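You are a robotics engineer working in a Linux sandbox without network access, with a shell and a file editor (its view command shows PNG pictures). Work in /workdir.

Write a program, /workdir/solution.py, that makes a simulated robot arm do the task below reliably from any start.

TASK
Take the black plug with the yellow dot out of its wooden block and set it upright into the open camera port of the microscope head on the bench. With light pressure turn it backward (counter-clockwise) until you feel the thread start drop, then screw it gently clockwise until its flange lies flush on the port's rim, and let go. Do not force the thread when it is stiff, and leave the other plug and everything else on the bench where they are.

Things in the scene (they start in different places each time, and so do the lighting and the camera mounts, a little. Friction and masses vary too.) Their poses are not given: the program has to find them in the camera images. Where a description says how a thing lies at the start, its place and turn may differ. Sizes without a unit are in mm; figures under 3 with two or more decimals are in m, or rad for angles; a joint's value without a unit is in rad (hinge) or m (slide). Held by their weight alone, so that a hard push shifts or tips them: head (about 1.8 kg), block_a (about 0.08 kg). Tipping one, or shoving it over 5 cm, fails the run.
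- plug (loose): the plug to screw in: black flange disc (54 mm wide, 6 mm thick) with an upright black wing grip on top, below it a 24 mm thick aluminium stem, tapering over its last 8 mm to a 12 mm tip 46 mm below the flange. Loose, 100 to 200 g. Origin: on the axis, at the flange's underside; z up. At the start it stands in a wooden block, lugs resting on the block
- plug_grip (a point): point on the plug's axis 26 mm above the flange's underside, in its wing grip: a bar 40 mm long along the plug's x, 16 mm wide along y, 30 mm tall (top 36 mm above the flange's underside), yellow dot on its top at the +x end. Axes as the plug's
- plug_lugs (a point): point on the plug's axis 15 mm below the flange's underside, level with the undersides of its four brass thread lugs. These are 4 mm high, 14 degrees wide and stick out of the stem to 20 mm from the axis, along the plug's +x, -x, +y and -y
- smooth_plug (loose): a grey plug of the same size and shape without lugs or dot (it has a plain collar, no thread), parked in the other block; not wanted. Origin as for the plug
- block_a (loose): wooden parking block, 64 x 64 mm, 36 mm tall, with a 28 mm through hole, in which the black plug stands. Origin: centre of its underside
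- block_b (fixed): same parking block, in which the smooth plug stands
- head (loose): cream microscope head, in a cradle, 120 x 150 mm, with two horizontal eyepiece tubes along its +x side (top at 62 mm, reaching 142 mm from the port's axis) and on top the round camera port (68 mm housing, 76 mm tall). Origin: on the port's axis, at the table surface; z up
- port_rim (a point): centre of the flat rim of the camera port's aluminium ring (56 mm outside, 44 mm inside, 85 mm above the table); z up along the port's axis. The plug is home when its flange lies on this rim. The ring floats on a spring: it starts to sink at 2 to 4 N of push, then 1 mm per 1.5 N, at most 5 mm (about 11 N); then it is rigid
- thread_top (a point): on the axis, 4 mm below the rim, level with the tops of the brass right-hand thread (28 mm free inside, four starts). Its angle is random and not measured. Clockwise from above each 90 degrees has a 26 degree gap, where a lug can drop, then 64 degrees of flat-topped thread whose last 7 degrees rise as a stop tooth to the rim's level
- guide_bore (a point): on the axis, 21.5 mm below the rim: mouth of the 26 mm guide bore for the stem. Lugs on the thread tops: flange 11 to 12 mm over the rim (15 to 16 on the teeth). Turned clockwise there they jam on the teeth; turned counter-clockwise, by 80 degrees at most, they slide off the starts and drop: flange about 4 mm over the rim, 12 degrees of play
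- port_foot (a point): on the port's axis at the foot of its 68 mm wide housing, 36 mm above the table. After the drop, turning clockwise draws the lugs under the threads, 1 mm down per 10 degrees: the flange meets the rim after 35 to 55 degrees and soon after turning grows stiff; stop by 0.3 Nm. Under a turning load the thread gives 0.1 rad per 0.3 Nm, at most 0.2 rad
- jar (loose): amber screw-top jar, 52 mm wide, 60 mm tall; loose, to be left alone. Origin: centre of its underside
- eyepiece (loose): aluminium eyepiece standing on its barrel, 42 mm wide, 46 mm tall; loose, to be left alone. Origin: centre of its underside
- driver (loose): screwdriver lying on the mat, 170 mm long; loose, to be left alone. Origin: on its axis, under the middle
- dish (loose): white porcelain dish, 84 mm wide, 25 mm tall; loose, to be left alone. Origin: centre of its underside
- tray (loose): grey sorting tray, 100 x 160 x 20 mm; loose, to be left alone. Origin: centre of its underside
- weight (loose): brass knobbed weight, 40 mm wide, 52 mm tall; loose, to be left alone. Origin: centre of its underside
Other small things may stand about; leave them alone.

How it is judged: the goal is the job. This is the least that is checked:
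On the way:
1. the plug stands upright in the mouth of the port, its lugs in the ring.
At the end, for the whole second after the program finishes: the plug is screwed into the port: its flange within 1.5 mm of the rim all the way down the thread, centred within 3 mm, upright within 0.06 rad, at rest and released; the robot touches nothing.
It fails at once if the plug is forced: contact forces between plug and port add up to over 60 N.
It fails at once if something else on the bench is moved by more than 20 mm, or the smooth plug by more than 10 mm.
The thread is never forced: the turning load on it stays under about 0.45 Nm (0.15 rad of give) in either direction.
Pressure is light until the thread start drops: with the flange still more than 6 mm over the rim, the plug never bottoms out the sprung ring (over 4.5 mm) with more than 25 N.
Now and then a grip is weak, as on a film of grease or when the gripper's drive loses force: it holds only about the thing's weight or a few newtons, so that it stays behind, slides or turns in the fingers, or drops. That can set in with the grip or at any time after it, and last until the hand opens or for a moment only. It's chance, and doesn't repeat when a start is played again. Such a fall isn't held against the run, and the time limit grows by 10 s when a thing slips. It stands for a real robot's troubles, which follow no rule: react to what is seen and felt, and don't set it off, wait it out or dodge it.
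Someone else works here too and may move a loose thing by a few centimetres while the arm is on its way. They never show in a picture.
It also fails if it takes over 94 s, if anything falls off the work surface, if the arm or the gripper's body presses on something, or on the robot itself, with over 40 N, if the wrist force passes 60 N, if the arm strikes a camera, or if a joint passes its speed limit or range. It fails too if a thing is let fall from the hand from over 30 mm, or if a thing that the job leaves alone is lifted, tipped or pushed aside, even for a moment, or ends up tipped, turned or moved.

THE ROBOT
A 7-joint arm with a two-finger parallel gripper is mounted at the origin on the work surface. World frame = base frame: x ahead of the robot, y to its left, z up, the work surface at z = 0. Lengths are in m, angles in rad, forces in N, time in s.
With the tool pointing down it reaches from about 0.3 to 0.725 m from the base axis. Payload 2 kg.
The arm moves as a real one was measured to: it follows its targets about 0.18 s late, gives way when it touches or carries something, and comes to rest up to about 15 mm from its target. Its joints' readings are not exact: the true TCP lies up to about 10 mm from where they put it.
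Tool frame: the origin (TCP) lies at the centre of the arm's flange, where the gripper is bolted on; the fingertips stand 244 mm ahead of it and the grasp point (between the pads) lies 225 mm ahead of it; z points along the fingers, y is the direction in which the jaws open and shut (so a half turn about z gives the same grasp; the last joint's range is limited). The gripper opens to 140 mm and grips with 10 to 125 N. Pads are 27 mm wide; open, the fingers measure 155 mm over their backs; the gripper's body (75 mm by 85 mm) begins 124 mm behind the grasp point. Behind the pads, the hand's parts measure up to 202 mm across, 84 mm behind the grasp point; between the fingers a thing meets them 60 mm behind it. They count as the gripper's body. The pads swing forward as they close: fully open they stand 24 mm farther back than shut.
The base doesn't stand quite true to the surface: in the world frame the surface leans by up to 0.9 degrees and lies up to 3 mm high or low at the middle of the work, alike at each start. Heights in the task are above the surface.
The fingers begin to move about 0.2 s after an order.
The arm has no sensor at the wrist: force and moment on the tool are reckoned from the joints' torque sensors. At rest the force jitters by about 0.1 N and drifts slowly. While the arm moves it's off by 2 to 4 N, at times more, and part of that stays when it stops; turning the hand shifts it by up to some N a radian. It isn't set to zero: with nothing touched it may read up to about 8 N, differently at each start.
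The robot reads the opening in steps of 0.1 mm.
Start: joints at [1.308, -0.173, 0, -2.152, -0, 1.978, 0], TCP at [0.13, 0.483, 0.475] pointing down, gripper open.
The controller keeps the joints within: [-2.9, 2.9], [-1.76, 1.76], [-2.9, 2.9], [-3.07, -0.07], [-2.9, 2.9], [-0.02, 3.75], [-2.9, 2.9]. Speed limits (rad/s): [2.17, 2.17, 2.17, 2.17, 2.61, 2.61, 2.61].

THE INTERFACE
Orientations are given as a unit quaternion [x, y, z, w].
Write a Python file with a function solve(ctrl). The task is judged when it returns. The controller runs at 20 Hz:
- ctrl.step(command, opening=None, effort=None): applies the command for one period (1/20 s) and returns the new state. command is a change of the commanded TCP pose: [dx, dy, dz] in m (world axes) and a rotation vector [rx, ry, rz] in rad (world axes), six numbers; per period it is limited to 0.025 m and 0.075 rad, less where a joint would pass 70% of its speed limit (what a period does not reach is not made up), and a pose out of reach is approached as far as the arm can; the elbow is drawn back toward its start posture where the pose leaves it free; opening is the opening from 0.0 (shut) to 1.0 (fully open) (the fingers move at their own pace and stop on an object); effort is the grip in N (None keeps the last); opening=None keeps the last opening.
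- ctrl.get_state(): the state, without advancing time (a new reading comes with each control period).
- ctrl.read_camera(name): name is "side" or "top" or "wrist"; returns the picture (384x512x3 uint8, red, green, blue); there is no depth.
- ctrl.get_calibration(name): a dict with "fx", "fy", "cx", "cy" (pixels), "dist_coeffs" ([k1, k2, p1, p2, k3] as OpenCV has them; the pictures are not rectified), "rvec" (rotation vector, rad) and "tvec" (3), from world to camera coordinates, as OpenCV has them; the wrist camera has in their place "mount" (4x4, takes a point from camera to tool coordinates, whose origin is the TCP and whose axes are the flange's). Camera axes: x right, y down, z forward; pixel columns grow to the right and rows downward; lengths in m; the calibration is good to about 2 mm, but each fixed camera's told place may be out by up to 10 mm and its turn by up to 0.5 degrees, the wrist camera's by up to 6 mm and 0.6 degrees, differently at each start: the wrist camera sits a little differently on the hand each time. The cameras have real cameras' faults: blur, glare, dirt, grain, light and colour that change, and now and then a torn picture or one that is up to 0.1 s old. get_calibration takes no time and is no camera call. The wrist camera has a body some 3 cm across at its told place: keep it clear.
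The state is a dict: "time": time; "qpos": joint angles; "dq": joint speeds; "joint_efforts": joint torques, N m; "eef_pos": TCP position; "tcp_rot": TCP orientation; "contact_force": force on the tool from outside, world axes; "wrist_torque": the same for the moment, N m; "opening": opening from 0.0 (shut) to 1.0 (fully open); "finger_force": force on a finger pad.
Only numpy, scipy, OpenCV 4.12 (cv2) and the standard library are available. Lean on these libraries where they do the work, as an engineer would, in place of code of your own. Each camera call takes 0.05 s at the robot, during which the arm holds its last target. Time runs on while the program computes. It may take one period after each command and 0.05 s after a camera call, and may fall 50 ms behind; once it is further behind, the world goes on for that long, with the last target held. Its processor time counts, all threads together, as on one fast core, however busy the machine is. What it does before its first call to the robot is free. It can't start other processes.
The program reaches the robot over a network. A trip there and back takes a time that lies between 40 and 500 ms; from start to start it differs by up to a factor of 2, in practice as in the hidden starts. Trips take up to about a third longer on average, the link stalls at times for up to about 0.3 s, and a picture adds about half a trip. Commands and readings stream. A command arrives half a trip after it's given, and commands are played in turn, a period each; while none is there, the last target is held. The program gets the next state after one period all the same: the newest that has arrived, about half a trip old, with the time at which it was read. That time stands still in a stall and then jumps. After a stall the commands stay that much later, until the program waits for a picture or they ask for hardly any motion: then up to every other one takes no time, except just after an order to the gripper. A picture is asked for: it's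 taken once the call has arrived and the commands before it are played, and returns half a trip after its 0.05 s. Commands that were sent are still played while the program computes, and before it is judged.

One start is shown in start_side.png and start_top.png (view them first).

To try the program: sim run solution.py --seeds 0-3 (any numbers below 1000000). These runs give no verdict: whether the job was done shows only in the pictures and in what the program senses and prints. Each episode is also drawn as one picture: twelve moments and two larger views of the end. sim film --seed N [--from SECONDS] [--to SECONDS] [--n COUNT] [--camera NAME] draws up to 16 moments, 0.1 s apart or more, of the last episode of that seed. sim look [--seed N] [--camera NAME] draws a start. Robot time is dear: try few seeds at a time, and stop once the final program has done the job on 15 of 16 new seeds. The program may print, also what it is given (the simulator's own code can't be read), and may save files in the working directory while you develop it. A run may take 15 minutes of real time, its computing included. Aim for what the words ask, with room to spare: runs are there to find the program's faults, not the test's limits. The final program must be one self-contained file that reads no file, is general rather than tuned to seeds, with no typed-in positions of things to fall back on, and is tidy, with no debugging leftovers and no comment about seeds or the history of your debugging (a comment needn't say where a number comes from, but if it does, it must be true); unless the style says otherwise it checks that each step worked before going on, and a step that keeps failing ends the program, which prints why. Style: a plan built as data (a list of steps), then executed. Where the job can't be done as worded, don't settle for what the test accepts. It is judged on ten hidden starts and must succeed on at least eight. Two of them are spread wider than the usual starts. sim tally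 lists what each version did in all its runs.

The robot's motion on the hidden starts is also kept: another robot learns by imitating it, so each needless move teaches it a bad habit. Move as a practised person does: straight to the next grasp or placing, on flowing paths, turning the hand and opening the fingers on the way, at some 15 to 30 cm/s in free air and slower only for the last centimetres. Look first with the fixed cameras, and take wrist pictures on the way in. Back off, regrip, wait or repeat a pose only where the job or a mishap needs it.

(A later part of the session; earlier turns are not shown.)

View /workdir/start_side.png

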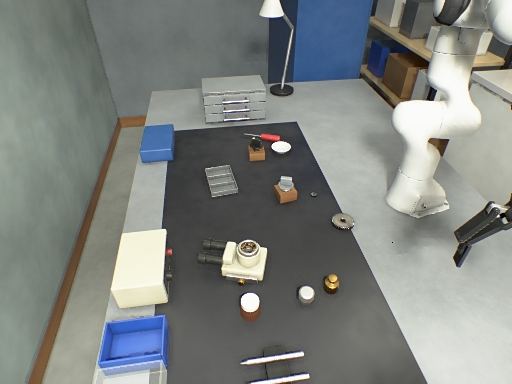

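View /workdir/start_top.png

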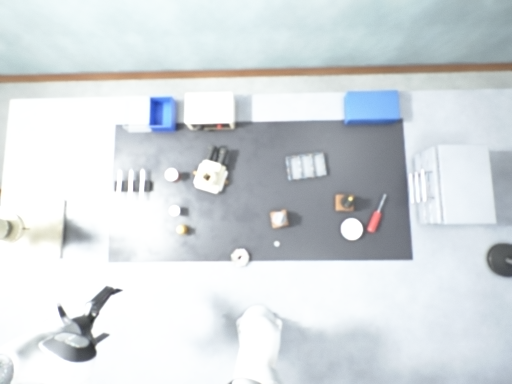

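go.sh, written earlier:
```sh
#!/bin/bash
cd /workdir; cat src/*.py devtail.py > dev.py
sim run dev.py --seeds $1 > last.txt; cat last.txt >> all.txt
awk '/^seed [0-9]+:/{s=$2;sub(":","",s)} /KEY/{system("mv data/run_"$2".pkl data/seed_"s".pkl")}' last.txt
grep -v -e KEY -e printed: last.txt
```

```bash
cd /workdir; wc -l src/*; cat src/0_head.py src/1_arm.py; cat go.sh devtail.py
```

```bash
cd /workdir; cat src/2_vision.py
```

```bash
cd /workdir; cat src/3_job.py
```

```text
   41 src/0_head.py
  218 src/1_arm.py
  282 src/2_vision.py
  493 src/3_job.py
 1034 total
"""Take the black plug from its block and screw it into the microscope head's camera port.

The job is the list PLAN at the end of this file. Lengths are in m, angles in rad.
"""
from collections import Counter, deque
from dataclasses import dataclass
from functools import cached_property
from typing import Callable

import cv2
import numpy as np
from scipy.optimize import least_squares
from scipy.spatial.transform import Rotation

cv2.setNumThreads(1)

# The things. Plug heights count from its flange's underside, the others from the bench.
FLANGE_RADIUS, FLANGE_THICKNESS = 0.027, 0.006
WING_WIDTH, WING_TOP = 0.016, 0.036
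DOT_RADIUS, DOT_OFFSET = 0.0055, 0.012
STEM_LENGTH = 0.046
PARKED_HEIGHT = 0.051                     # flange of a plug standing in its block
RIM_HEIGHT, RING_RADIUS, THREAD_RADIUS, THREAD_DEPTH = 0.085, 0.022, 0.014, 0.004
THREAD_STIFFNESS, TURN_STIFFNESS = 3.0, 1.8     # Nm/rad: the thread alone, and felt through the pads

# The gripper.
FULL_OPENING = 0.140
FINGERTIPS, FINGER_LINK = 0.244, 0.100    # reach of the shut fingers; the link the pads swing on
PAD_STIFFNESS = 25e3                      # N per m of gap
PAD_WIDTH, PAD_THICKNESS, PAD_TAPER = 0.0252, 0.0064, 0.0006    # the pads' outline as the camera sees it


def wrap(angle, period=2 * np.pi):
    return (angle + period / 2) % period - period / 2


def heading(angle):
    """Horizontal unit vector(s)."""
    return np.stack([np.cos(angle), np.sin(angle), np.zeros_like(angle)], axis=-1)


# ---------------------------------------------------------------- arm

PERIOD = 0.05
GRASP_REACH = 0.225                       # flange to grasp point
DOWN = Rotation.from_euler("x", np.pi)
LINKS = [(0, 0.333, 0), (0, 0, -90), (0, 0.316, 90), (0.0825, 0, 90),   # modified DH: a, d, alpha
         (-0.0825, 0.384, -90), (0, 0, 90), (0.088, 0, 90)]
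JOINT_STIFFNESS = np.diag([40.0, 30, 50, 25, 35, 25, 10])
TOOL_STIFFNESS = np.diag([400.0, 400, 400, 15, 15, 15])
JOINT_DAMPING = np.diag([4.0, 6, 5, 5, 3, 2, 1.35])
TOOL_DAMPING = np.diag([37.0, 37, 37, 2, 2, 2])
JOINT_FRICTION = np.array([0.75, 1.0, 0.55, 1.05, 0.88, 0.43, 0.48])   # Nm, a little under the real
HAND_ROLL = 0.03                          # true hand against its reading, about the arm's outward direction
ELBOW_RETURN = 0.05                       # pull on joint 3 toward zero, per period


def jacobian(q):
    frame, axes, origins = np.eye(4), [], []
    for (a, d, alpha), angle in zip(LINKS, q):
        c, s = np.cos(angle), np.sin(angle)
        ca, sa = np.cos(np.radians(alpha)), np.sin(np.radians(alpha))
        frame = frame @ [[c, -s, 0, a], [s * ca, c * ca, -sa, -d * sa],
                         [s * sa, c * sa, ca, d * ca], [0, 0, 0, 1]]
        axes.append(frame[:3, 2])
        origins.append(frame[:3, 3])
    flange = origins[-1] + 0.107 * axes[-1]
    return np.vstack([np.cross(axes, flange - np.array(origins)).T, np.transpose(axes)])


def upright(yaw):
    return Rotation.from_euler("z", yaw) * DOWN


def reading_error(place):
    return Rotation.from_rotvec(HAND_ROLL * heading(np.arctan2(place[1], place[0])))


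def hand_turn(state):
    return reading_error(state["eef_pos"]) * Rotation.from_quat(state["tcp_rot"])


def hand_pose(state):
    """Measured (x, y, z, yaw) of the grasp point."""
    turn = hand_turn(state).as_matrix()
    return np.r_[state["eef_pos"] + GRASP_REACH * turn[:, 2], np.arctan2(turn[1, 0], turn[0, 0])]


def stroke(shift, seconds, ramp):
    """Per-period shares of a move that speeds up smoothly, cruises and slows down."""
    t = (np.arange(max(round(seconds / PERIOD), 1)) + 0.5) * PERIOD
    speed = np.sin(np.pi / 2 * np.minimum(np.minimum(t, t[::-1]) / ramp, 1)) ** 2
    return np.outer(speed / speed.sum(), shift)


class Arm:
    """Keeps the hand upright and leads its grasp point along a reference (x, y, z, yaw).

    Moves are queued as per-period shifts that add up, so overlapping ones blend into a curve.
    The soft, sticky joints are helped by a friction feed-forward and, in free air, a slow trim.
    """

    def __init__(self, ctrl):
        self.ctrl = ctrl
        self.state = ctrl.get_state()
        self.targets = [(self.state["eef_pos"], Rotation.from_quat(self.state["tcp_rot"]))]
        self.ref = hand_pose(self.state)
        self.slant = (hand_turn(self.state) * upright(self.ref[3]).inv()).as_rotvec()   # fades on the way
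        self.recent = deque([self.ref] * 8, maxlen=8)
        self.queue = np.zeros((0, 4))
        self.lean = np.zeros(7)               # share of each joint's friction being supplied
        self.trim = np.zeros(3)
        self.free = True                      # in contact the trim and the feed-forward stay as they are
        self.sliding = 1.0                    # share of the feed-forward used; when borne it only loads the contact
        self.opening = self.effort = None
        self.push = 0.0                       # N downward, on top of following the reference
        self.states = [self.state]

    @property
    def pose(self):
        pose = hand_pose(self.state)
        pose[3] = self.ref[3] + wrap(pose[3] - self.ref[3])
        return pose

    @property
    def goal(self):
        return self.ref + self.queue.sum(axis=0)

    @property
    def gap(self):
        return self.state["opening"] * FULL_OPENING

    def add(self, shift, seconds, delay=0.0, ramp=0.6):
        shares = stroke(shift, seconds, ramp)
        first = max(round(delay / PERIOD), 0)
        missing = max(first + len(shares) - len(self.queue), 0)
        self.queue = np.pad(self.queue, ((0, missing), (0, 0)))
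        self.queue[first:first + len(shares)] += shares

    def halt(self):
        self.queue = np.zeros((0, 4))

    def tick(self, shift=0.0):
        """Advance the reference by one period and send the command."""
        before = self.ref
        self.ref = before + shift + self.queue[:1].sum(axis=0)
        self.slant = self.slant * (0.93 if len(self.queue) else 1)
        self.queue = self.queue[1:]
        wanted = Rotation.from_rotvec(self.slant) * upright(self.ref[3])
        self.recent.append(self.ref)

        jac = jacobian(self.state["qpos"])
        inverse = np.linalg.pinv(jac)
        moved = self.ref - before
        elbow = (np.eye(7) - inverse @ jac)[:, 2]
        travel = inverse @ np.r_[moved[:3], 0, 0, moved[3]] - ELBOW_RETURN * self.state["qpos"][2] * elbow
        lean = self.lean + np.clip(travel / 0.003, -0.5, 0.5)
        if not self.free:
            lean[:6] = self.lean[:6]
        else:
            error = self.path_error()
            tilt = self.slant + (upright(self.pose[3] + error[3]) * hand_turn(self.state).inv()).as_rotvec()
            at_flange = error[:3] - np.cross(tilt, [0, 0, -GRASP_REACH])
            lean += np.clip(20 * inverse @ np.r_[at_flange, tilt], -0.2, 0.2)
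            if np.linalg.norm((self.ref - self.recent[0])[:2]) < 0.002:
                self.trim = np.clip(self.trim + 0.045 * np.clip(error[:3], -0.003, 0.003), -0.012, 0.012)
        self.lean = np.clip(lean, -1, 1)
        stiffness = JOINT_STIFFNESS + jac.T @ TOOL_STIFFNESS @ jac
        friction = self.lean * JOINT_FRICTION * np.r_[[self.sliding] * 6, 1]
        offset = jac @ np.linalg.solve(stiffness, friction - self.push * jac[2])

        place = self.ref[:3] - wanted.apply([0, 0, GRASP_REACH]) + self.trim + offset[:3]
        turn = Rotation.from_rotvec(offset[3:]) * reading_error(place).inv() * wanted
        last_place, last_turn = self.targets[-1]
        command = np.r_[place - last_place, (turn * last_turn.inv()).as_rotvec()]
        command /= max(1, np.linalg.norm(command[:3]) / 0.022, np.linalg.norm(command[3:]) / 0.065)
        self.targets.append((last_place + command[:3], Rotation.from_rotvec(command[3:]) * last_turn))
        self.state = self.ctrl.step(command, opening=self.opening, effort=self.effort)
        self.states.append(self.state)

    def path_error(self):
        """From the hand to the nearest recent reference, so that plain lag counts as no error."""
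        path = np.array(self.recent)[:-2]
        knots = np.arange(len(path))
        fine = np.linspace(0, knots[-1], 41)
        gaps = np.column_stack([np.interp(fine, knots, axis) for axis in path.T]) - self.pose
        return gaps[np.argmin(np.linalg.norm(gaps * [1, 1, 1, 0.05], axis=1))]

    def play(self, until=0.0):
        """Play the queue until only so many seconds of it are left."""
        while len(self.queue) * PERIOD > until:
            self.tick()

    def wait(self, seconds):
        for _ in range(round(seconds / PERIOD)):
            self.tick()

    def sinking_speed(self):
        """Downward speed over the last periods, or None if the link has just stalled."""
        if not self.link_steady(8):
            return None
        return (hand_pose(self.states[-4])[2] - self.pose[2]) / (self.state["time"] - self.states[-4]["time"])

    def link_steady(self, periods):
        """Whether the latest readings came in on time."""
        times = [state["time"] for state in self.states[-periods - 1:]]
        return abs(np.diff(times) - PERIOD).max() < 0.02


class TwistGauge:
    """The load that resists turning the hand, positive when it is turned clockwise.

    The reckoned wrist moment strays by several tenths of a Nm, so the load is read from how far
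    the last joint trails its target. That needs the target the arm was following at the reading.
    Its age changes with the link, and is found anew whenever the load would otherwise seem to
    change faster than the thread's spring allows.
    """

    def __init__(self, arm):
        """To be made just after a descent in which the hand did not turn."""
        self.arm, self.zero = arm, 0.0
        self.zero = np.median([self.readings(ago)[3] for ago in range(4, 28, 3)])
        self.load, self.age = 0.0, 3.0

    def readings(self, ago=0):
        """The load as it would be for each of the latest targets, newest first."""
        state = self.arm.states[-1 - ago]
        jac = jacobian(state["qpos"])
        inverse = np.linalg.pinv(jac)
        places, turns = zip(*self.arm.targets[-1 - ago:-15 - ago:-1])
        trailing = np.c_[np.array(places) - state["eef_pos"],
                         (Rotation.concatenate(turns) * Rotation.from_quat(state["tcp_rot"]).inv()).as_rotvec()]
        drive = (trailing @ inverse.T @ (JOINT_STIFFNESS + jac.T @ TOOL_STIFFNESS @ jac)
                 - (JOINT_DAMPING + jac.T @ TOOL_DAMPING @ jac) @ state["dq"])
        unloaded = state["joint_efforts"] + jac.T @ np.r_[state["contact_force"], state["wrist_torque"]]
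        spare = drive - unloaded
        elbow = (np.eye(7) - inverse @ jac)[:, 2]     # the elbow's own trailing does not show in the pose
        pull = JOINT_STIFFNESS @ elbow
        return spare[:, 6] - spare @ elbow * pull[6] / (elbow @ pull) - self.zero

    def at_rest(self):
        """The load once the target has stood still for a while, when its age does not matter."""
        self.load = self.readings()[2]
        return self.load

    def update(self):
        """Call once after every period."""
        before, now = self.arm.states[-2:]
        readings = self.readings()
        ages = np.linspace(1, len(readings) - 1, 200)
        self.age = np.clip(self.age + 1 - (now["time"] - before["time"]) / PERIOD, ages[0], ages[-1])
        if now["time"] > before["time"]:
            load = np.interp(self.age, np.arange(len(readings)), readings)
            most = 1.1 * THREAD_STIFFNESS * abs(wrap(hand_pose(now)[3] - hand_pose(before)[3])) + 0.012
            self.load = np.clip(load, self.load - most, self.load + most)
            misfit = abs(np.interp(ages, np.arange(len(readings)), readings) - self.load)
            if self.load != load:
                self.age = ages[np.argmin(misfit + 0.01 * abs(ages - self.age))]
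        return self.load
#!/bin/bash
cd /workdir; cat src/*.py devtail.py > dev.py
sim run dev.py --seeds $1 > last.txt; cat last.txt >> all.txt
awk '/^seed [0-9]+:/{s=$2;sub(":","",s)} /KEY/{system("mv data/run_"$2".pkl data/seed_"s".pkl")}' last.txt
grep -v -e KEY -e printed: last.txt

import pickle as _pk, os as _os
_L=dict(log=[],pics=[],notes=[],dbg=[])
_J=[None]
def NOTE(*a):
    t=_J[0].arm.state['time'] if _J[0] else 0
    _L['notes'].append((len(_L['log']),t)+a); print('%.2f'%t,*[np.round(np.float64(x),4) if not isinstance(x,str) else x for x in a])
def DBG(view,pts,on,/,**kw):
    _L['dbg'].append((view.image,view.hidden,view.pose,view.project(pts),on,kw)); print('   ',{k:np.round(np.float64(v),4).tolist() for k,v in kw.items()})
class _C:
    def __init__(s,c): s.c=c
    def get_state(s): return s.c.get_state()
    def get_calibration(s,n): return s.c.get_calibration(n)
    def read_camera(s,n):
        im=s.c.read_camera(n); _L['pics'].append((len(_L['log']),n,s.c.get_state(),im)); return im
    def step(s,c,**k):
        st=s.c.step(c,**k); a=_J[0].arm; _L['log'].append((a.ref.copy(),a.targets[-1][0].copy(),a.targets[-1][1].as_quat(),st,a.trim.copy(),a.lean.copy(),_J[0].gauge.load if _J[0].gauge else 0)); return st
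_solve=solve; _Job=Job
class Job(_Job):
    def __init__(s,c): _Job.__init__(s,c); _J[0]=s
def solve(ctrl):
    np.set_printoptions(suppress=True)
    _L['cal']={n:ctrl.get_calibration(n) for n in('side','top','wrist')}
    k=int(abs(_L['cal']['top']['tvec'][0])*1e7)%100000; print('KEY',k)
    try: _solve(_C(ctrl))
    finally:
        j=_J[0]; _L['job']={k:v for k,v in vars(j).items() if isinstance(v,(np.ndarray,float))}
        _pk.dump(_L,open(f'data/run_{k}.pkl','wb'))
```

```text


# ---------------------------------------------------------------- vision

UP = np.array([0.0, 0.0, 1.0])
DOT_STRENGTH = 0.25                       # least log contrast of the yellow dot


def rigid(rotvec, shift):
    matrix = np.eye(4)
    matrix[:3, :3], matrix[:3, 3] = cv2.Rodrigues(np.asarray(rotvec, float))[0], shift
    return matrix


class View:
    """A picture with the camera that took it; `pose` takes camera to scene coordinates."""

    def __init__(self, image, calibration, pose=None):
        c = calibration
        self.image, self.calibration = image, calibration
        self.matrix = np.array([[c["fx"], 0, c["cx"]], [0, c["fy"], c["cy"]], [0, 0, 1]])
        self.distortion = np.asarray(c["dist_coeffs"], float)
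        self.pose = np.linalg.inv(rigid(c["rvec"], c["tvec"])) if pose is None else pose
        self.eye = self.pose[:3, 3]
        self.hidden = np.zeros(image.shape[:2], np.uint8)

    def project(self, points):
        local = (np.reshape(points, (-1, 3)) - self.eye) @ self.pose[:3, :3]
        return cv2.projectPoints(local, np.zeros(3), np.zeros(3), self.matrix, self.distortion)[0][:, 0]

    def hide(self, points):
        """Mark the outline of a convex thing in the foreground as not to be used."""
        cv2.fillConvexPoly(self.hidden, cv2.convexHull(self.project(points).round().astype(np.int32)), 1)

    @cached_property
    def colours(self):
        """Red, green and blue with the light's tint taken out."""
        tint = np.median(self.image[::6, ::6].reshape(-1, 3), axis=0) + 10
        balanced = np.minimum(self.image * (tint.mean() / tint).astype(np.float32), 255 * tint.mean() / tint.max())
        return cv2.split(cv2.GaussianBlur(balanced.astype(np.float32), (0, 0), 0.8))


class Plan2D:
    """A horizontal grid over the bench, onto which pictures are redrawn as if seen from above."""

    def __init__(self, centre, half_size, cell):
        self.cell = cell
        self.corner = np.asarray(centre[:2]) - half_size
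        self.shape = np.round(2 * np.broadcast_to(half_size, 2) / cell).astype(int) + 1

    def draw(self, view, layer, height, outside=None):
        back = view.pose[:3, :3].T
        plane = np.column_stack([back[:, 1] * self.cell, back[:, 0] * self.cell,
                                 back @ (np.r_[self.corner, height] - view.eye)])
        maps = cv2.initUndistortRectifyMap(view.matrix, view.distortion, np.linalg.inv(plane), np.eye(3),
                                           tuple(self.shape[::-1]), cv2.CV_32FC1)
        border = cv2.BORDER_REPLICATE if outside is None else cv2.BORDER_CONSTANT
        return cv2.remap(layer, *maps, cv2.INTER_LINEAR, borderMode=border, borderValue=outside or 0)

    def ring(self, layer, inner, outer):
        """Mean of a layer over a ring around each cell."""
        n = int(outer / self.cell) + 1
        radius = np.hypot(*np.mgrid[-n:n + 1, -n:n + 1]) * self.cell
        kernel = np.float32((radius >= inner) & (radius <= outer))
        return cv2.filter2D(layer, -1, kernel / kernel.sum(), borderType=cv2.BORDER_REPLICATE)

    def peaks(self, score, count, apart):
        score, found = score.copy(), []
        for _ in range(count):
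            row, column = np.unravel_index(score.argmax(), score.shape)
            found.append((row, column))
            cv2.circle(score, (int(column), int(row)), int(apart / self.cell), float(score.min()), -1)
        return found

    def radii(self):
        """Each cell's distance from the grid's middle."""
        return np.hypot(*(np.indices(self.shape) - (self.shape[:, None, None] - 1) / 2)) * self.cell

    def place(self, cell, height):
        return np.r_[self.corner + np.multiply(cell, self.cell), height]


def positive(layer):
    return np.maximum(layer, 0)


def sample(layer, pixels):
    return cv2.remap(layer, np.float32(pixels), None, cv2.INTER_LINEAR, borderMode=cv2.BORDER_REPLICATE)


def pixels_and_normals(view, points, ahead):
    """Pixels of points on a counter-clockwise outline, and its outward normals there."""
    pixels = view.project(points)
    along = view.project(ahead) - pixels
    return pixels, along[:, ::-1] * [-1, 1] / np.linalg.norm(along, axis=1, keepdims=True)


def rise(layer, pixels, outward):
    """Step in a layer along each normal, at each of a row of pixels."""
    across, along = outward[:, None], outward[:, None, ::-1] * [1, -1]
    return sum(sample(layer, pixels + k * along + across) - sample(layer, pixels + k * along - across)
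               for k in (-1, 0, 1))


def fit_outline(view, layer, outline, guess, spread, reaches):
    """Fit an outline to the edges where `layer` rises outward.

    outline(x) gives points on the outline and points a little farther along it. `spread` is how
    far x may stray from `guess`. Returns x and, for each point, whether it lies on an edge.
    """
    x = np.array(guess, float)
    for reach in reaches:
        pixels, outward = pixels_and_normals(view, *outline(x))
        steps = np.arange(-reach, reach + 0.1, 0.25)
        rays = pixels[:, None] + steps[:, None] * outward[:, None]
        rises = rise(layer, rays, outward)
        best = rises.argmax(axis=1)
        edges, strength = rays[np.arange(len(best)), best], rises.max(axis=1)
        inside = ((edges > 1) & (edges < np.array(view.hidden.shape[::-1]) - 2)).all(axis=1)
        usable = inside & (sample(view.hidden, edges[None])[0] == 0) & (strength > 0) & (abs(steps[best]) < reach)
        if usable.sum() < 8:
            return x, np.zeros(len(best), bool)
        weight = usable * np.minimum(strength / np.percentile(strength[usable], 60), 1) ** 2

        def gaps(x):
            return ((view.project(outline(x)[0]) - edges) * outward).sum(axis=1)

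        def cost(x):
            return np.r_[weight * np.arcsinh(1.5 * gaps(x)) / 1.5, (x - guess) / spread]

        x = least_squares(cost, x, x_scale=spread, loss="soft_l1", ftol=1e-3, max_nfev=8).x
    return x, (weight > 0.1) & (abs(gaps(x)) < 1.0)


def round_outline(centre, radius, near_height, far_height, eye, count=60):
    """Outline of a short upright cylinder whose sides near to and far from the eye show different rims."""
    angles = np.linspace(0, 2 * np.pi, count, endpoint=False)
    radial = heading(angles)
    heights = np.where(radial @ (eye - centre) > radius, near_height, far_height)
    points = centre + radius * radial + np.outer(heights, UP)
    return points, points + 0.001 * heading(angles + np.pi / 2)


def survey(top, side):
    """Rough places of the two plugs, the darker first, and of the port, from the fixed cameras."""
    grid = Plan2D((0.52, 0.0), np.array([0.28, 0.52]), 0.004)

    def contrast(view, height):
        drawn = grid.draw(view, view.image, height)
        smooth = cv2.GaussianBlur(np.float32(drawn), (0, 0), 0.8)
        ratio = np.log((smooth + 25) / (np.float32(cv2.medianBlur(drawn, 61)) + 25))
        r, g, b = cv2.split(ratio)
        return (r + g + b) / 3, positive(np.minimum.reduce([r - b, 2.5 * (r - g), 4 * (g - b) + 0.1]))

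    light, wood = contrast(top, 0.04)
    frame = grid.ring(wood, 0.024, 0.038) - grid.ring(wood, 0.048, 0.06) - 0.5 * grid.ring(wood, 0, 0.014)
    blocks = np.sqrt(positive(frame) * positive(grid.ring(contrast(side, 0.02)[1], 0, 0.035)))
    shade = grid.ring(light, 0, 0.02) + grid.ring(contrast(side, 0.07)[0], 0, 0.016)
    plugs = sorted(grid.peaks(blocks, 2, 0.06), key=lambda cell: shade[cell])

    light = positive(contrast(top, 0.07)[0])
    body = positive(grid.ring(light, 0.03, 0.055) - grid.ring(light, 0.09, 0.11))
    hole = positive(grid.ring(light, 0.028, 0.045) - grid.ring(light, 0, 0.016))
    heads = np.cbrt(body * hole * grid.ring(positive(contrast(side, 0.045)[0]), 0, 0.05))
    port = grid.peaks(heads, 1, 0.1)[0]
    if blocks[plugs[0]] < 0.03 or heads[port] < 0.12:
        return None
    plugs = [grid.place(cell, PARKED_HEIGHT) for cell in plugs]
    return [np.r_[place, rough_wing_yaw(top, place)] for place in plugs], grid.place(port, RIM_HEIGHT)


def rough_wing_yaw(top, place):
    """The wing's direction, from where the top camera sees the dot against the block's middle."""
    r, g, b = cv2.split(np.float32(top.image))
    patch = Plan2D(place, 0.06, 0.002)
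    wood = patch.draw(top, (r - b) / (r + b + 50), 0.025)
    block = patch.ring(wood, 0.026, 0.036) - patch.ring(wood, 0.046, 0.052) - 0.5 * patch.ring(wood, 0, 0.02)
    centre = patch.place(patch.peaks(np.where(patch.radii() < 0.015, block, block.min()), 1, 0)[0], 0)
    patch = Plan2D(centre, 0.036, 0.001)
    yellow = patch.draw(top, 2 * g - b, PARKED_HEIGHT + WING_TOP)
    spot = patch.ring(yellow, 0, DOT_RADIUS) - patch.ring(yellow, 0.008, 0.013)
    dot = patch.place(patch.peaks(np.where(patch.radii() < 0.018, spot, spot.min()), 1, 0)[0], 0)
    return wrap(np.arctan2(*(dot - centre)[1::-1]), np.pi)


def fingertip_reach(gap):
    """How far ahead of the flange the fingertips stand at a given gap between the pads."""
    return FINGERTIPS - FINGER_LINK + np.sqrt(FINGER_LINK ** 2 - (gap / 2 - 0.005) ** 2)


def calibrate_mount(image, calibration, gap):
    """The wrist camera's true mount, from where it sees the finger pads against the light bench."""
    told = np.asarray(calibration["mount"], float)
    view = View(image, calibration, told)
    tip, half = fingertip_reach(gap), PAD_WIDTH / 2
    points, ahead = [], []
    for side in (-1, 1):
        inner, outer = side * gap / 2, side * (gap / 2 + PAD_THICKNESS)
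        corners = np.array([[-half, outer + side * PAD_TAPER, tip - 0.03], [-half, outer, tip], [-half, inner, tip],
                            [half, inner, tip], [half, inner, tip - 0.03]])[::-side]
        for a, b in zip(corners, corners[1:]):
            points.append(a + np.outer(np.linspace(0.2, 0.8, 8), b - a))
            ahead.append(points[-1] + 0.05 * (b - a))
    points, ahead = np.vstack(points), np.vstack(ahead)
    pivot = rigid(np.zeros(3), told[:3, 3])

    def correction(x):
        return pivot @ rigid(x[3:], x[:3]) @ np.linalg.inv(pivot)

    def outline(x):
        back = np.linalg.inv(correction(x))
        return [p @ back[:3, :3].T + back[:3, 3] for p in (points, ahead)]

    light = sum(view.colours)
    pixels, outward = pixels_and_normals(view, points, ahead)
    shifts = np.mgrid[-16:17, -16:17].reshape(2, -1).T
    shift = shifts[rise(light, pixels[:, None] + shifts, outward).sum(axis=0).argmax()]
    start = -told[:3, :2] @ shift * (tip - told[2, 3]) / calibration["fx"]
    x, on_edge = fit_outline(view, light, outline, np.r_[start, 0, 0, 0], np.full(6, 0.005), (5, 3, 2))
    DBG(view, outline(x)[0], on_edge, x=x, on=on_edge.mean())
    both_seen = on_edge.reshape(2, -1).mean(axis=1).min() > 0.3 and on_edge.mean() > 0.55
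    return correction(x) @ told if both_seen and abs(x[:3]).max() < 0.012 else None


def find_dot(view, centre):
    """Strength and direction of the yellow dot, for a plug whose flange is at `centre`."""
    r, g, b = view.colours
    patch = Plan2D(centre, 0.03, 0.001)
    yellow = np.log(positive(patch.draw(view, 2 * g - b, centre[2] + WING_TOP)) + 25)
    spot = patch.ring(yellow, 0, DOT_RADIUS) - patch.ring(yellow, DOT_RADIUS + 0.001, DOT_RADIUS + 0.003)
    spot[abs(patch.radii() - DOT_OFFSET) > 0.006] = 0
    spot = cv2.resize(spot, (241, 241), interpolation=cv2.INTER_CUBIC)
    cell = np.array(np.unravel_index(spot.argmax(), spot.shape)) - 120
    return spot.max(), np.arctan2(cell[1], cell[0])


def find_plug(view, near, within):
    """(x, y, z, yaw) of the black plug standing in its block near a place, or None."""
    r, g, b = view.colours
    grid = Plan2D(near, within + 0.04, 0.002)
    wood = positive(grid.draw(view, np.minimum(r - b, 3.5 * (g - b) + 10), near[2] + FLANGE_THICKNESS / 2))
    blocks = grid.ring(wood, 0.028, 0.036) - grid.ring(wood, 0.016, 0.026) - 0.5 * grid.ring(wood, 0.055, 0.062)
    cells = grid.peaks(blocks, 2, 0.05)
    places = [grid.place(cell, near[2]) for cell in cells if blocks[cell] > 0.3 * blocks[cells[0]]]
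    if not places:
        return None
    guess = max(places, key=lambda place: find_dot(view, place)[0])

    def outline(x):
        return round_outline(np.r_[x[:2], near[2]], x[2], 0, FLANGE_THICKNESS, view.eye)

    x, on_edge = fit_outline(view, r - b, outline, np.r_[guess[:2], FLANGE_RADIUS], [0.01, 0.01, 0.0007], (6, 3, 2))
    centre = np.r_[x[:2], near[2]]
    strength, yaw = find_dot(view, centre)
    DBG(view, np.vstack([outline(x)[0], centre + WING_TOP * UP + DOT_OFFSET * heading(yaw)]), np.r_[on_edge, True],
        x=np.r_[x, yaw], dot=strength, on=on_edge.mean())
    return np.r_[centre, yaw] if on_edge.mean() > 0.25 and strength > DOT_STRENGTH else None


def find_port(view, near, within):
    """Centre of the port's rim near a place, or None."""
    r, g, b = view.colours
    grid = Plan2D(near, within + 0.03, 0.0015)
    seen = grid.draw(view, np.float32(view.hidden == 0), near[2], outside=0)

    def mean(layer, inner, outer):
        return grid.ring(layer * seen, inner, outer) / (grid.ring(seen, inner, outer) + 0.02)

    brass, blue = (grid.draw(view, layer, near[2]) for layer in ((r - b) / (r + b + 40), np.log(b + 20)))
    thread, rim = (THREAD_RADIUS, RING_RADIUS), (RING_RADIUS + 0.001, RING_RADIUS + 0.007)
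    in_sight = np.minimum(grid.ring(seen, *thread), grid.ring(seen, *rim))
    score = (positive(mean(brass, *thread) - mean(brass, *rim)) * positive(mean(blue, *rim) - mean(blue, *thread))
             * np.clip(4 * (in_sight - 0.25), 0, 1))
    cells = grid.peaks(score, 2, 0.02)
    guess = grid.place(cells[0], near[2])

    def outline(x):
        return round_outline(np.r_[x[:2], near[2]], x[2], 0, -THREAD_DEPTH, view.eye)

    x, on_edge = fit_outline(view, b - 0.5 * r, outline, np.r_[guess[:2], RING_RADIUS], [0.01, 0.01, 0.0005], (5, 2.5, 2))
    DBG(view, outline(x)[0], on_edge, x=x, score=[score[c] for c in cells], on=on_edge.mean())
    return np.r_[x[:2], near[2]] if on_edge.mean() > 0.3 and score.max() > 0.002 else None
```

```text


# ---------------------------------------------------------------- the job

LOOK_GAP, STRADDLE_GAP = 0.084, 0.036
GRIP_FORCE = 60.0
GRIP_HEIGHT = FLANGE_THICKNESS + FINGERTIPS - GRASP_REACH   # grasp point with the fingertips on the flange
HOVER_HEIGHT = 0.09                       # grasp point over a standing plug's flange, for a picture
CARRY_LEVEL = 0.085                       # flange over the rim while carrying
CRUISE, CREEP = 0.26, 0.025               # m/s
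PICTURE_AGE = 0.09                        # s by which a picture is older than the state read after it
PUSH = 3.5                                # N
BENCH_SLOPE = np.array([0.006, -0.0085])    # rise per m along x and y, measured by touch
DROPPED_LEVEL = 0.0058                    # flange over the rim: below this the lugs have dropped
ENTERING_LEVEL = 0.0087                   # below this they have left the thread tops
TWIST_LIMIT = 0.24                        # Nm


class Trouble(Exception):
    """A step did not work. `remedy` names an entry of REMEDIES; without one the step is repeated."""

    def __init__(self, why, remedy=None):
        super().__init__(why)
        self.remedy = remedy


class Job:
    """The robot and what is known so far."""

    def __init__(self, ctrl):
        self.ctrl, self.arm = ctrl, Arm(ctrl)
        self.calibration = ctrl.get_calibration("wrist")
        self.mount = None
        self.plug = self.other_plug = None    # (x, y, z, yaw) where they stand
        self.port = None                      # centre of the rim
        self.was_held = False
        self.offset = 0.0                     # of the held plug's axis along the hand's x
        self.held_height = GRIP_HEIGHT        # of the grasp point over its flange
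        self.blocked_at = None                # where the port was seen when the plug last stopped short
        self.drop_yaw = None                  # where the lugs dropped into their gaps
        self.gauge = None

    def set_gap(self, gap):
        self.arm.opening, self.arm.effort = gap / FULL_OPENING, GRIP_FORCE

    def look(self, holding=False):
        """A wrist picture, with the fingers and what they hold marked as hidden."""
        image = self.ctrl.read_camera("wrist")
        state = self.ctrl.get_state()
        moved = PICTURE_AGE * jacobian(state["qpos"]) @ state["dq"]
        turn = Rotation.from_rotvec(-moved[3:]) * hand_turn(state)
        tool = rigid(turn.as_rotvec(), state["eef_pos"] - moved[:3])
        view = View(image, self.calibration, tool @ self.mount)
        gap = state["opening"] * FULL_OPENING
        tip = fingertip_reach(gap)
        pad, knuckle = (0.0145, (-0.001, 0.009), (0, 0.07)), (0.012, (0, 0.045), (0.06, 0.12))
        parts = [[(x, side * (gap / 2 + y), tip - z) for x in (-half, half) for y in ys for z in zs]
                 for side in (-1, 1) for half, ys, zs in (pad, knuckle)]
        if holding:
            flange = (FLANGE_RADIUS + 0.002) * heading(np.linspace(0, 2 * np.pi, 24))
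            parts.append(flange + [self.offset, 0, tip + FLANGE_THICKNESS / 2])
        for part in parts:
            view.hide(np.array(part) @ tool[:3, :3].T + tool[:3, 3])
        return view

    def hand_is_empty(self):
        return self.arm.gap < WING_WIDTH / 2

    def grip_is_weak(self):
        return self.arm.state["finger_force"] < GRIP_FORCE / 2

    def pried(self):
        """How much wider the fingers stand than the wing lying flat between them would hold them."""
        return self.arm.gap - WING_WIDTH + self.arm.state["finger_force"] / PAD_STIFFNESS

    def axis(self):
        """Where the held plug's axis is."""
        pose = self.arm.pose
        return pose[:2] + self.offset * heading(pose[3])[:2]

    def level(self):
        """Height of the held plug's flange over the rim."""
        return self.arm.pose[2] - self.held_height - self.port[2]

    def over_port(self, level, yaw):
        """The hand's pose that holds the plug on the port's axis."""
        return np.r_[self.port + (level + self.held_height) * UP - self.offset * heading(yaw), yaw]


# ---- motions shared by the steps

SIDEWAYS, VERTICAL = np.array([1, 1, 0, 1]), np.array([0, 0, 1, 0])


def travel_time(shift, ramp):
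    return max(np.linalg.norm(shift[:3]) / CRUISE, abs(shift[3]) / 0.9, ramp / 2) + ramp


def steer(arm, goal):
    """Go to a nearby goal, bending the move under way if there is one."""
    shift = goal - arm.goal
    seconds = max(len(arm.queue) * PERIOD - 0.3, 0.4 + np.linalg.norm(shift[:3]) / 0.14, 0.3 + abs(shift[3]) / 1.0)
    arm.add(shift, seconds, ramp=seconds / 2)


def rise_to(arm, height):
    """Leave any contact straight upward."""
    arm.halt()
    arm.ref, arm.free, arm.sliding, arm.push = arm.pose, True, 1.0, 0.0
    if height > arm.ref[2]:
        steer(arm, np.r_[arm.ref[:2], height, arm.ref[3]])


def lower_until(job, goal, slow_from, touched):
    """Come down onto `goal`, creeping from the height `slow_from`; True once something bears the hand."""
    arm = job.arm
    top = arm.goal[2]
    shift = (goal - arm.goal) * SIDEWAYS
    sideways = 0.4 + max(np.linalg.norm(shift[:2]) / 0.09, abs(shift[3]) / 0.7)
    arm.add(shift, sideways, ramp=sideways / 2)
    height = max(arm.goal[2] - slow_from, 0)
    delay, seconds = max(sideways - 0.6, 0), 0.5 + height / 0.1
    arm.add(-max(height - CREEP * (seconds - 0.15), 0) * VERTICAL, seconds, delay, ramp=seconds / 2)
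    arm.add(-CREEP * (seconds + 3) * VERTICAL, seconds + 3.3, delay, ramp=0.3)
    unloaded = np.mean([state["contact_force"][2] for state in arm.states[-6:]])
    while len(arm.queue) and arm.ref[2] > goal[2] - 0.03:
        arm.tick()
        arm.free = arm.pose[2] > slow_from
        speed = arm.sinking_speed()
        stopped = speed is not None and speed < 0.4 * CREEP and arm.ref[2] < arm.pose[2] - 0.007
        pressed = np.mean([state["contact_force"][2] for state in arm.states[-2:]]) - unloaded > 11
        if touched() or pressed or (stopped and arm.pose[2] < top - 0.006):
            arm.halt()
            arm.free, arm.ref = False, np.r_[arm.ref[:2], arm.pose[2], arm.ref[3]]
            return True
    arm.halt()
    return False


def take_wing(job, plug):
    """Straddle a standing plug's wing down to its flange and close; returns the flange's height."""
    arm = job.arm
    job.set_gap(STRADDLE_GAP)
    goal = plug + GRIP_HEIGHT * VERTICAL
    if not lower_until(job, goal, goal[2] + 0.010, lambda: arm.state["finger_force"] > 0.5 and arm.gap > 0.03):
        return None
    NOTE("touch", (arm.pose - goal) * 1e3)
    flange = arm.pose[2] - GRIP_HEIGHT + FINGERTIPS - fingertip_reach(STRADDLE_GAP)
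    if abs(flange - plug[2]) > 0.016:
        return None
    arm.free = True
    arm.add(0.002 * VERTICAL, 0.15)
    for gap in np.maximum(STRADDLE_GAP - 0.004 * np.arange(30), 0):
        job.set_gap(gap)
        arm.tick()
        arm.free = len(arm.queue) > 0
        steady = abs(arm.states[-3]["opening"] * FULL_OPENING - arm.gap) < 0.0003 and arm.link_steady(2)
        if steady and arm.gap < WING_WIDTH + 0.008:
            break
    job.offset = (plug[:2] - arm.pose[:2]) @ heading(arm.pose[3])[:2]
    job.held_height = arm.pose[2] - flange
    NOTE("grip", (arm.pose - goal) * 1e3, job.offset, arm.gap, arm.state["finger_force"])
    return flange if abs(job.pried()) < 0.002 and not job.grip_is_weak() else None


def yield_to_port(job, turn=0.0, follow=0.4):
    """One period of turning the plug about its axis, giving way to the port in all other directions."""
    arm = job.arm
    yaw = arm.ref[3] + turn
    place = job.axis() - job.offset * heading(yaw)[:2]
    arm.tick(np.r_[0.1 * (place - arm.ref[:2]), follow * (arm.pose[2] - arm.ref[2]), turn])


def settle(job):
    """Stop turning and let the arm come to rest on the plug; returns the twisting load."""
    arm = job.arm
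    for period in range(50):
        yield_to_port(job)
        if period >= 4 and arm.link_steady(4):
            moved = abs(hand_pose(arm.states[-3]) - hand_pose(arm.state))
            if moved[2] < 0.0004 and moved[3] < 0.003 and abs(arm.state["dq"][6]) < 0.03:
                break
    return job.gauge.at_rest()


def turn_plug(job, speed, most, follow):
    """Turn at speed() rad/s, at most by `most`; yields the load against the turn at each reading."""
    arm = job.arm
    start = arm.pose[3]
    for _ in range(round(20 / PERIOD)):
        if abs(arm.pose[3] - start) > most:
            return
        rate = speed()
        yield_to_port(job, rate * PERIOD, follow)
        load = job.gauge.update() if arm.link_steady(1) else settle(job)   # never turn on blind
        if job.pried() > 0.0012 or job.hand_is_empty():
            behind = np.sign(rate) * max(job.pried(), 0) / PAD_WIDTH + np.sign(rate) * abs(load) / TURN_STIFFNESS
            job.plug = np.r_[job.axis(), job.port[2] + job.level(), arm.pose[3] - behind]
            call_off_turn(job, -behind)
            raise Trouble("the plug slips in the fingers", "grip again")
        yield -np.sign(rate) * load


def call_off_turn(job, back=0.0):
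    """Drop the part of the turn that the arm has not yet made."""
    yield_to_port(job, job.arm.pose[3] + back - job.arm.ref[3])


# ---- the steps

def survey_bench(job):
    job.set_gap(LOOK_GAP)
    job.arm.tick()
    found = survey(*(View(job.ctrl.read_camera(name), job.ctrl.get_calibration(name)) for name in ("top", "side")))
    if found is None:
        raise Trouble("the fixed cameras do not show the plugs and the port")
    (job.plug, job.other_plug), job.port = found
    NOTE("survey", job.plug, job.port)


def calibrate_camera(job):
    for _ in range(30):
        if abs(job.arm.gap - LOOK_GAP) < 0.0005:
            break
        job.arm.tick()
    job.arm.wait(PICTURE_AGE)
    job.mount = calibrate_mount(job.ctrl.read_camera("wrist"), job.calibration, job.arm.gap)
    if job.mount is None:
        raise Trouble("the wrist camera does not show the finger pads")


def sight_plug(job, within, trust=1.0):
    seen = find_plug(job.look(), job.plug[:3], within)
    if seen is not None:
        job.plug = np.r_[job.plug[:3] + trust * (seen[:3] - job.plug[:3]),
                         job.plug[3] + wrap(seen[3] - job.plug[3], np.pi)]
    return seen is not None


def approach_plug(job):
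    arm = job.arm
    shift = job.plug + HOVER_HEIGHT * VERTICAL - arm.goal
    seconds = travel_time(shift, 0.9)
    arm.add(shift * [0, 1, 0, 0], seconds, ramp=0.9)
    arm.add(shift * [1, 0, 0, 1], 0.75 * seconds, ramp=0.9)   # reaching out early keeps the plug in view
    arm.add(shift * VERTICAL, 0.5 * seconds + 0.5, 0.5 * seconds, ramp=0.7)
    arm.play(until=1.0)
    if sight_plug(job, 0.09, trust=0.7):                      # a picture at speed is unsure in time
        steer(arm, job.plug + HOVER_HEIGHT * VERTICAL)
    arm.play(until=0.1)


def grip_plug(job):
    if not (sight_plug(job, 0.07) or sight_plug(job, 0.1)):
        if not job.was_held:                  # the fixed cameras may have mixed the plugs up
            job.plug, job.other_plug = job.other_plug, job.plug
        raise Trouble("the black plug does not stand here in its block", None if job.was_held else "fetch again")
    flange = take_wing(job, job.plug)
    if flange is None:
        raise Trouble("the fingers have no firm hold on the wing", "fetch again")
    job.was_held = True
    job.port[2] = flange - PARKED_HEIGHT + RIM_HEIGHT + BENCH_SLOPE @ (job.port - job.plug[:3])[:2]


def carry_plug(job):
    """Lift the plug out and stop just short of the port, where neither plug nor fingers hide it."""
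    arm = job.arm
    arm.ref, arm.free = arm.pose, True
    back = np.arctan2(*(arm.ref[:2] - job.port[:2])[::-1])
    yaw = back - np.clip(wrap(back - arm.ref[3]), -1.7, 1.7)      # the gripper hides what lies ahead of it
    yaw = np.arctan2(job.port[1], job.port[0]) + np.clip(yaw - np.arctan2(job.port[1], job.port[0]), -1.1, 0.6)
    aside = 0.048 * heading(yaw + np.clip(wrap(back - yaw), -1.3, 1.3))
    shift = job.over_port(CARRY_LEVEL, yaw) + np.r_[aside, 0] - arm.ref
    arm.add(shift * VERTICAL, 1.4, ramp=0.7)
    arm.add(shift * SIDEWAYS, travel_time(shift * SIDEWAYS, 0.8), 0.75, ramp=0.8)
    while len(arm.queue):
        arm.tick()
        over_block = np.linalg.norm(arm.ref[:2] - job.plug[:2]) < 0.006
        if job.hand_is_empty():
            arm.halt()
            raise Trouble("the plug has slipped out of the fingers", "fetch again")
        if job.grip_is_weak() and over_block:
            arm.halt()
            raise Trouble("the grip has gone weak", "put back")
    arm.wait(0.1)


def insert_plug(job):
    arm = job.arm
    seen = find_port(job.look(holding=True), job.port, 0.08)
    if seen is None:
        raise Trouble("the port is not in view", "look again")
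    job.port = seen
    goal = job.over_port(0.004, arm.ref[3])
    touched = lower_until(job, goal, goal[2] + 0.025, job.hand_is_empty)
    NOTE("seated", (arm.pose - goal) * 1e3, job.level())
    job.gauge = TwistGauge(arm)
    job.plug = np.r_[job.port + 0.009 * UP, arm.pose[3]]
    if job.hand_is_empty():
        raise Trouble("the plug has slipped out of the fingers", "find it in the port")
    if touched and job.level() < 0.019:
        return
    same_place = job.blocked_at is not None and np.linalg.norm(job.blocked_at - seen) < 0.004
    job.blocked_at = seen
    if touched and same_place and job.level() < 0.04:
        raise Trouble("the plug has slid down in the fingers", "grip it deeper")
    raise Trouble("the lugs did not get down to the thread", "look again")


def feel_for_drop(job, speed, most):
    """Turn until the plug starts to drop or a lug meets the side of its gap; False if neither happens."""
    levels, loads, felt = [], [], False
    entering = job.level() < ENTERING_LEVEL
    for load in turn_plug(job, lambda: speed * (0.65 if entering else 1), most, follow=0.05):
        levels.append(job.level())
        loads.append(load)
        low = levels[-1] < ENTERING_LEVEL
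        dropping = low and len(levels) > 6 and levels[-5] - levels[-1] > 0.0015
        stiffening = low and len(loads) > 12 and load > min(loads[-10:]) + 0.1
        felt = dropping or stiffening or load > (0.14 if entering else TWIST_LIMIT)
        if felt:
            break
    NOTE("event", np.degrees(job.arm.pose[3]), job.level(), load, dropping)
    relief = 0 if not felt else np.radians(1) if dropping else np.radians(3) + load / TURN_STIFFNESS
    call_off_turn(job, -np.sign(speed) * relief)
    job.arm.sliding = 1.0
    rest = settle(job)
    NOTE("pressed", job.level(), rest)
    return felt


def find_thread_start(job):
    arm = job.arm
    last = arm.pose[3] + np.radians(110)
    for more in (0, 1.5):
        arm.push, arm.sliding = PUSH + more, 0.6
        if not feel_for_drop(job, np.radians(18), max(last - arm.pose[3], np.radians(25))):
            raise Trouble("no thread start is felt", "set it in again")
        if DROPPED_LEVEL < job.level() < ENTERING_LEVEL + 0.001:     # hanging on the side of the gap
            feel_for_drop(job, -np.radians(18), np.radians(5))
        if job.level() < DROPPED_LEVEL:
            job.drop_yaw = arm.pose[3]
            return
    job.plug = np.r_[job.axis(), job.port[2] + 0.007, arm.pose[3]]
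    raise Trouble("the lugs do not drop", "grip again")


def screw_plug(job):
    arm = job.arm
    arm.push, arm.sliding = 0.6 * PUSH, 1.0
    loads, tight = [0.0], False

    def screwed():
        return np.degrees(job.drop_yaw - arm.pose[3])

    def speed():
        return -np.radians(np.interp(screwed(), (24, 38, 50), (18, 12, 9)))

    for load in turn_plug(job, speed, np.radians(80 - screwed()), follow=0.4):
        loads.append(load)
        if len(loads) > 6 and load > min(max(min(loads[-30:]), -0.03) + 0.17, 0.185):
            call_off_turn(job, -np.radians(1.5))
            rest = settle(job)
            NOTE("rest", screwed(), load, rest)
            tight = rest > 0.16
            if tight:
                break
            loads.clear()
    NOTE("tight", screwed(), job.level())
    if not (tight and screwed() > 30 and job.level() < 0.003):
        call_off_turn(job, max(job.gauge.load, 0) / TURN_STIFFNESS)
        settle(job)
        raise Trouble("the thread has not drawn the flange down to the rim", "start the thread again")


def release_plug(job):
    arm = job.arm
    arm.push = 0.0
    job.set_gap(0.05)
    for _ in range(30):
        arm.tick()
        if arm.gap > WING_WIDTH + 0.004:
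            break
    else:
        raise Trouble("the fingers did not open")
    job.plug = np.r_[job.port, arm.pose[3]]
    rise_to(arm, job.port[2] + HOVER_HEIGHT)
    arm.play()
    arm.wait(0.2)


def see_plug_in_port(job):
    strength, yaw = find_dot(job.look(), job.plug[:3])
    NOTE("dot", strength, np.degrees(wrap(yaw - job.plug[3], np.pi)))
    if strength < DOT_STRENGTH:
        raise Trouble("the plug is not to be seen in the port")
    job.plug[3] += wrap(yaw - job.plug[3], np.pi)


def put_back(job):
    """Stand the held plug in its block again."""
    goal = job.plug + job.held_height * VERTICAL
    lower_until(job, goal, goal[2] + 0.01, job.hand_is_empty)


def back_off(job):
    """Let go, and go to where the plug's place can be seen from above."""
    arm = job.arm
    job.set_gap(STRADDLE_GAP)
    arm.wait(0.3)
    rise_to(arm, job.plug[2] + HOVER_HEIGHT)
    arm.play(until=0.3)
    job.set_gap(LOOK_GAP)
    steer(arm, job.plug + HOVER_HEIGHT * VERTICAL)
    arm.play()


def shift_viewpoint(job):
    """Lift the plug clear and move to where the port lies in front of it in the picture."""
    arm = job.arm
    yaw = arm.ref[3]
    rise_to(arm, job.over_port(CARRY_LEVEL, yaw)[2])
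    arm.play(until=0.3)
    steer(arm, job.over_port(CARRY_LEVEL + 0.01, yaw) + np.r_[0.065 * heading(yaw), 0])
    arm.play()
    arm.wait(0.2)


def regrip_in_port(job):
    """Open the hand over the plug standing in the port and take its wing afresh."""
    arm = job.arm
    job.set_gap(STRADDLE_GAP)
    arm.push, arm.sliding = 0.0, 1.0
    arm.wait(0.4)
    if take_wing(job, job.plug) is None:
        raise Trouble("the fingers have no firm hold on the wing")


# ---------------------------------------------------------------- the plan

@dataclass(frozen=True)
class Step:
    name: str
    action: Callable
    tries: int = 4


PLAN = [
    Step("survey the bench", survey_bench),
    Step("calibrate the wrist camera", calibrate_camera),
    Step("approach the plug", approach_plug),
    Step("grip the plug", grip_plug),
    Step("carry it to the port", carry_plug),
    Step("set it into the port", insert_plug),
    Step("find the thread start", find_thread_start),
    Step("screw it home", screw_plug),
    Step("let go", release_plug),
    Step("see that it stayed", see_plug_in_port),
]

# What to do after a mishap, and where the plan goes on (None: with the step that failed).
BACK_OFF = Step("back off", back_off)
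BETTER_VIEW = Step("move to a better view", shift_viewpoint)
REGRIP = Step("grip it again in the port", regrip_in_port)
REMEDIES = {
    "fetch again": ([BACK_OFF], "grip the plug"),
    "put back": ([Step("put it back", put_back), BACK_OFF], "grip the plug"),
    "look again": ([BETTER_VIEW], None),
    "set it in again": ([BETTER_VIEW], "set it into the port"),
    "find it in the port": ([BACK_OFF, Step("look for it", see_plug_in_port), REGRIP], "find the thread start"),
    "grip it deeper": ([REGRIP], "find the thread start"),
    "grip again": ([REGRIP], None),
    "start the thread again": ([], "find the thread start"),
}


def solve(ctrl):
    job, todo, failures = Job(ctrl), list(PLAN), Counter()
    while todo:
        step = todo[0]
        NOTE("STEP", step.name)
        try:
            step.action(job)
            todo.pop(0)
        except Trouble as trouble:
            failures[step] += 1
            print(f"{step.name}: {trouble}")
            if failures[step] >= step.tries:
                print(f"giving up: '{step.name}' failed {failures[step]} times")
                return
            extra, resume = REMEDIES.get(trouble.remedy, ([], None))
            todo = extra + (PLAN[[other.name for other in PLAN].index(resume):] if resume else todo)
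    print("the plug is screwed home")
```

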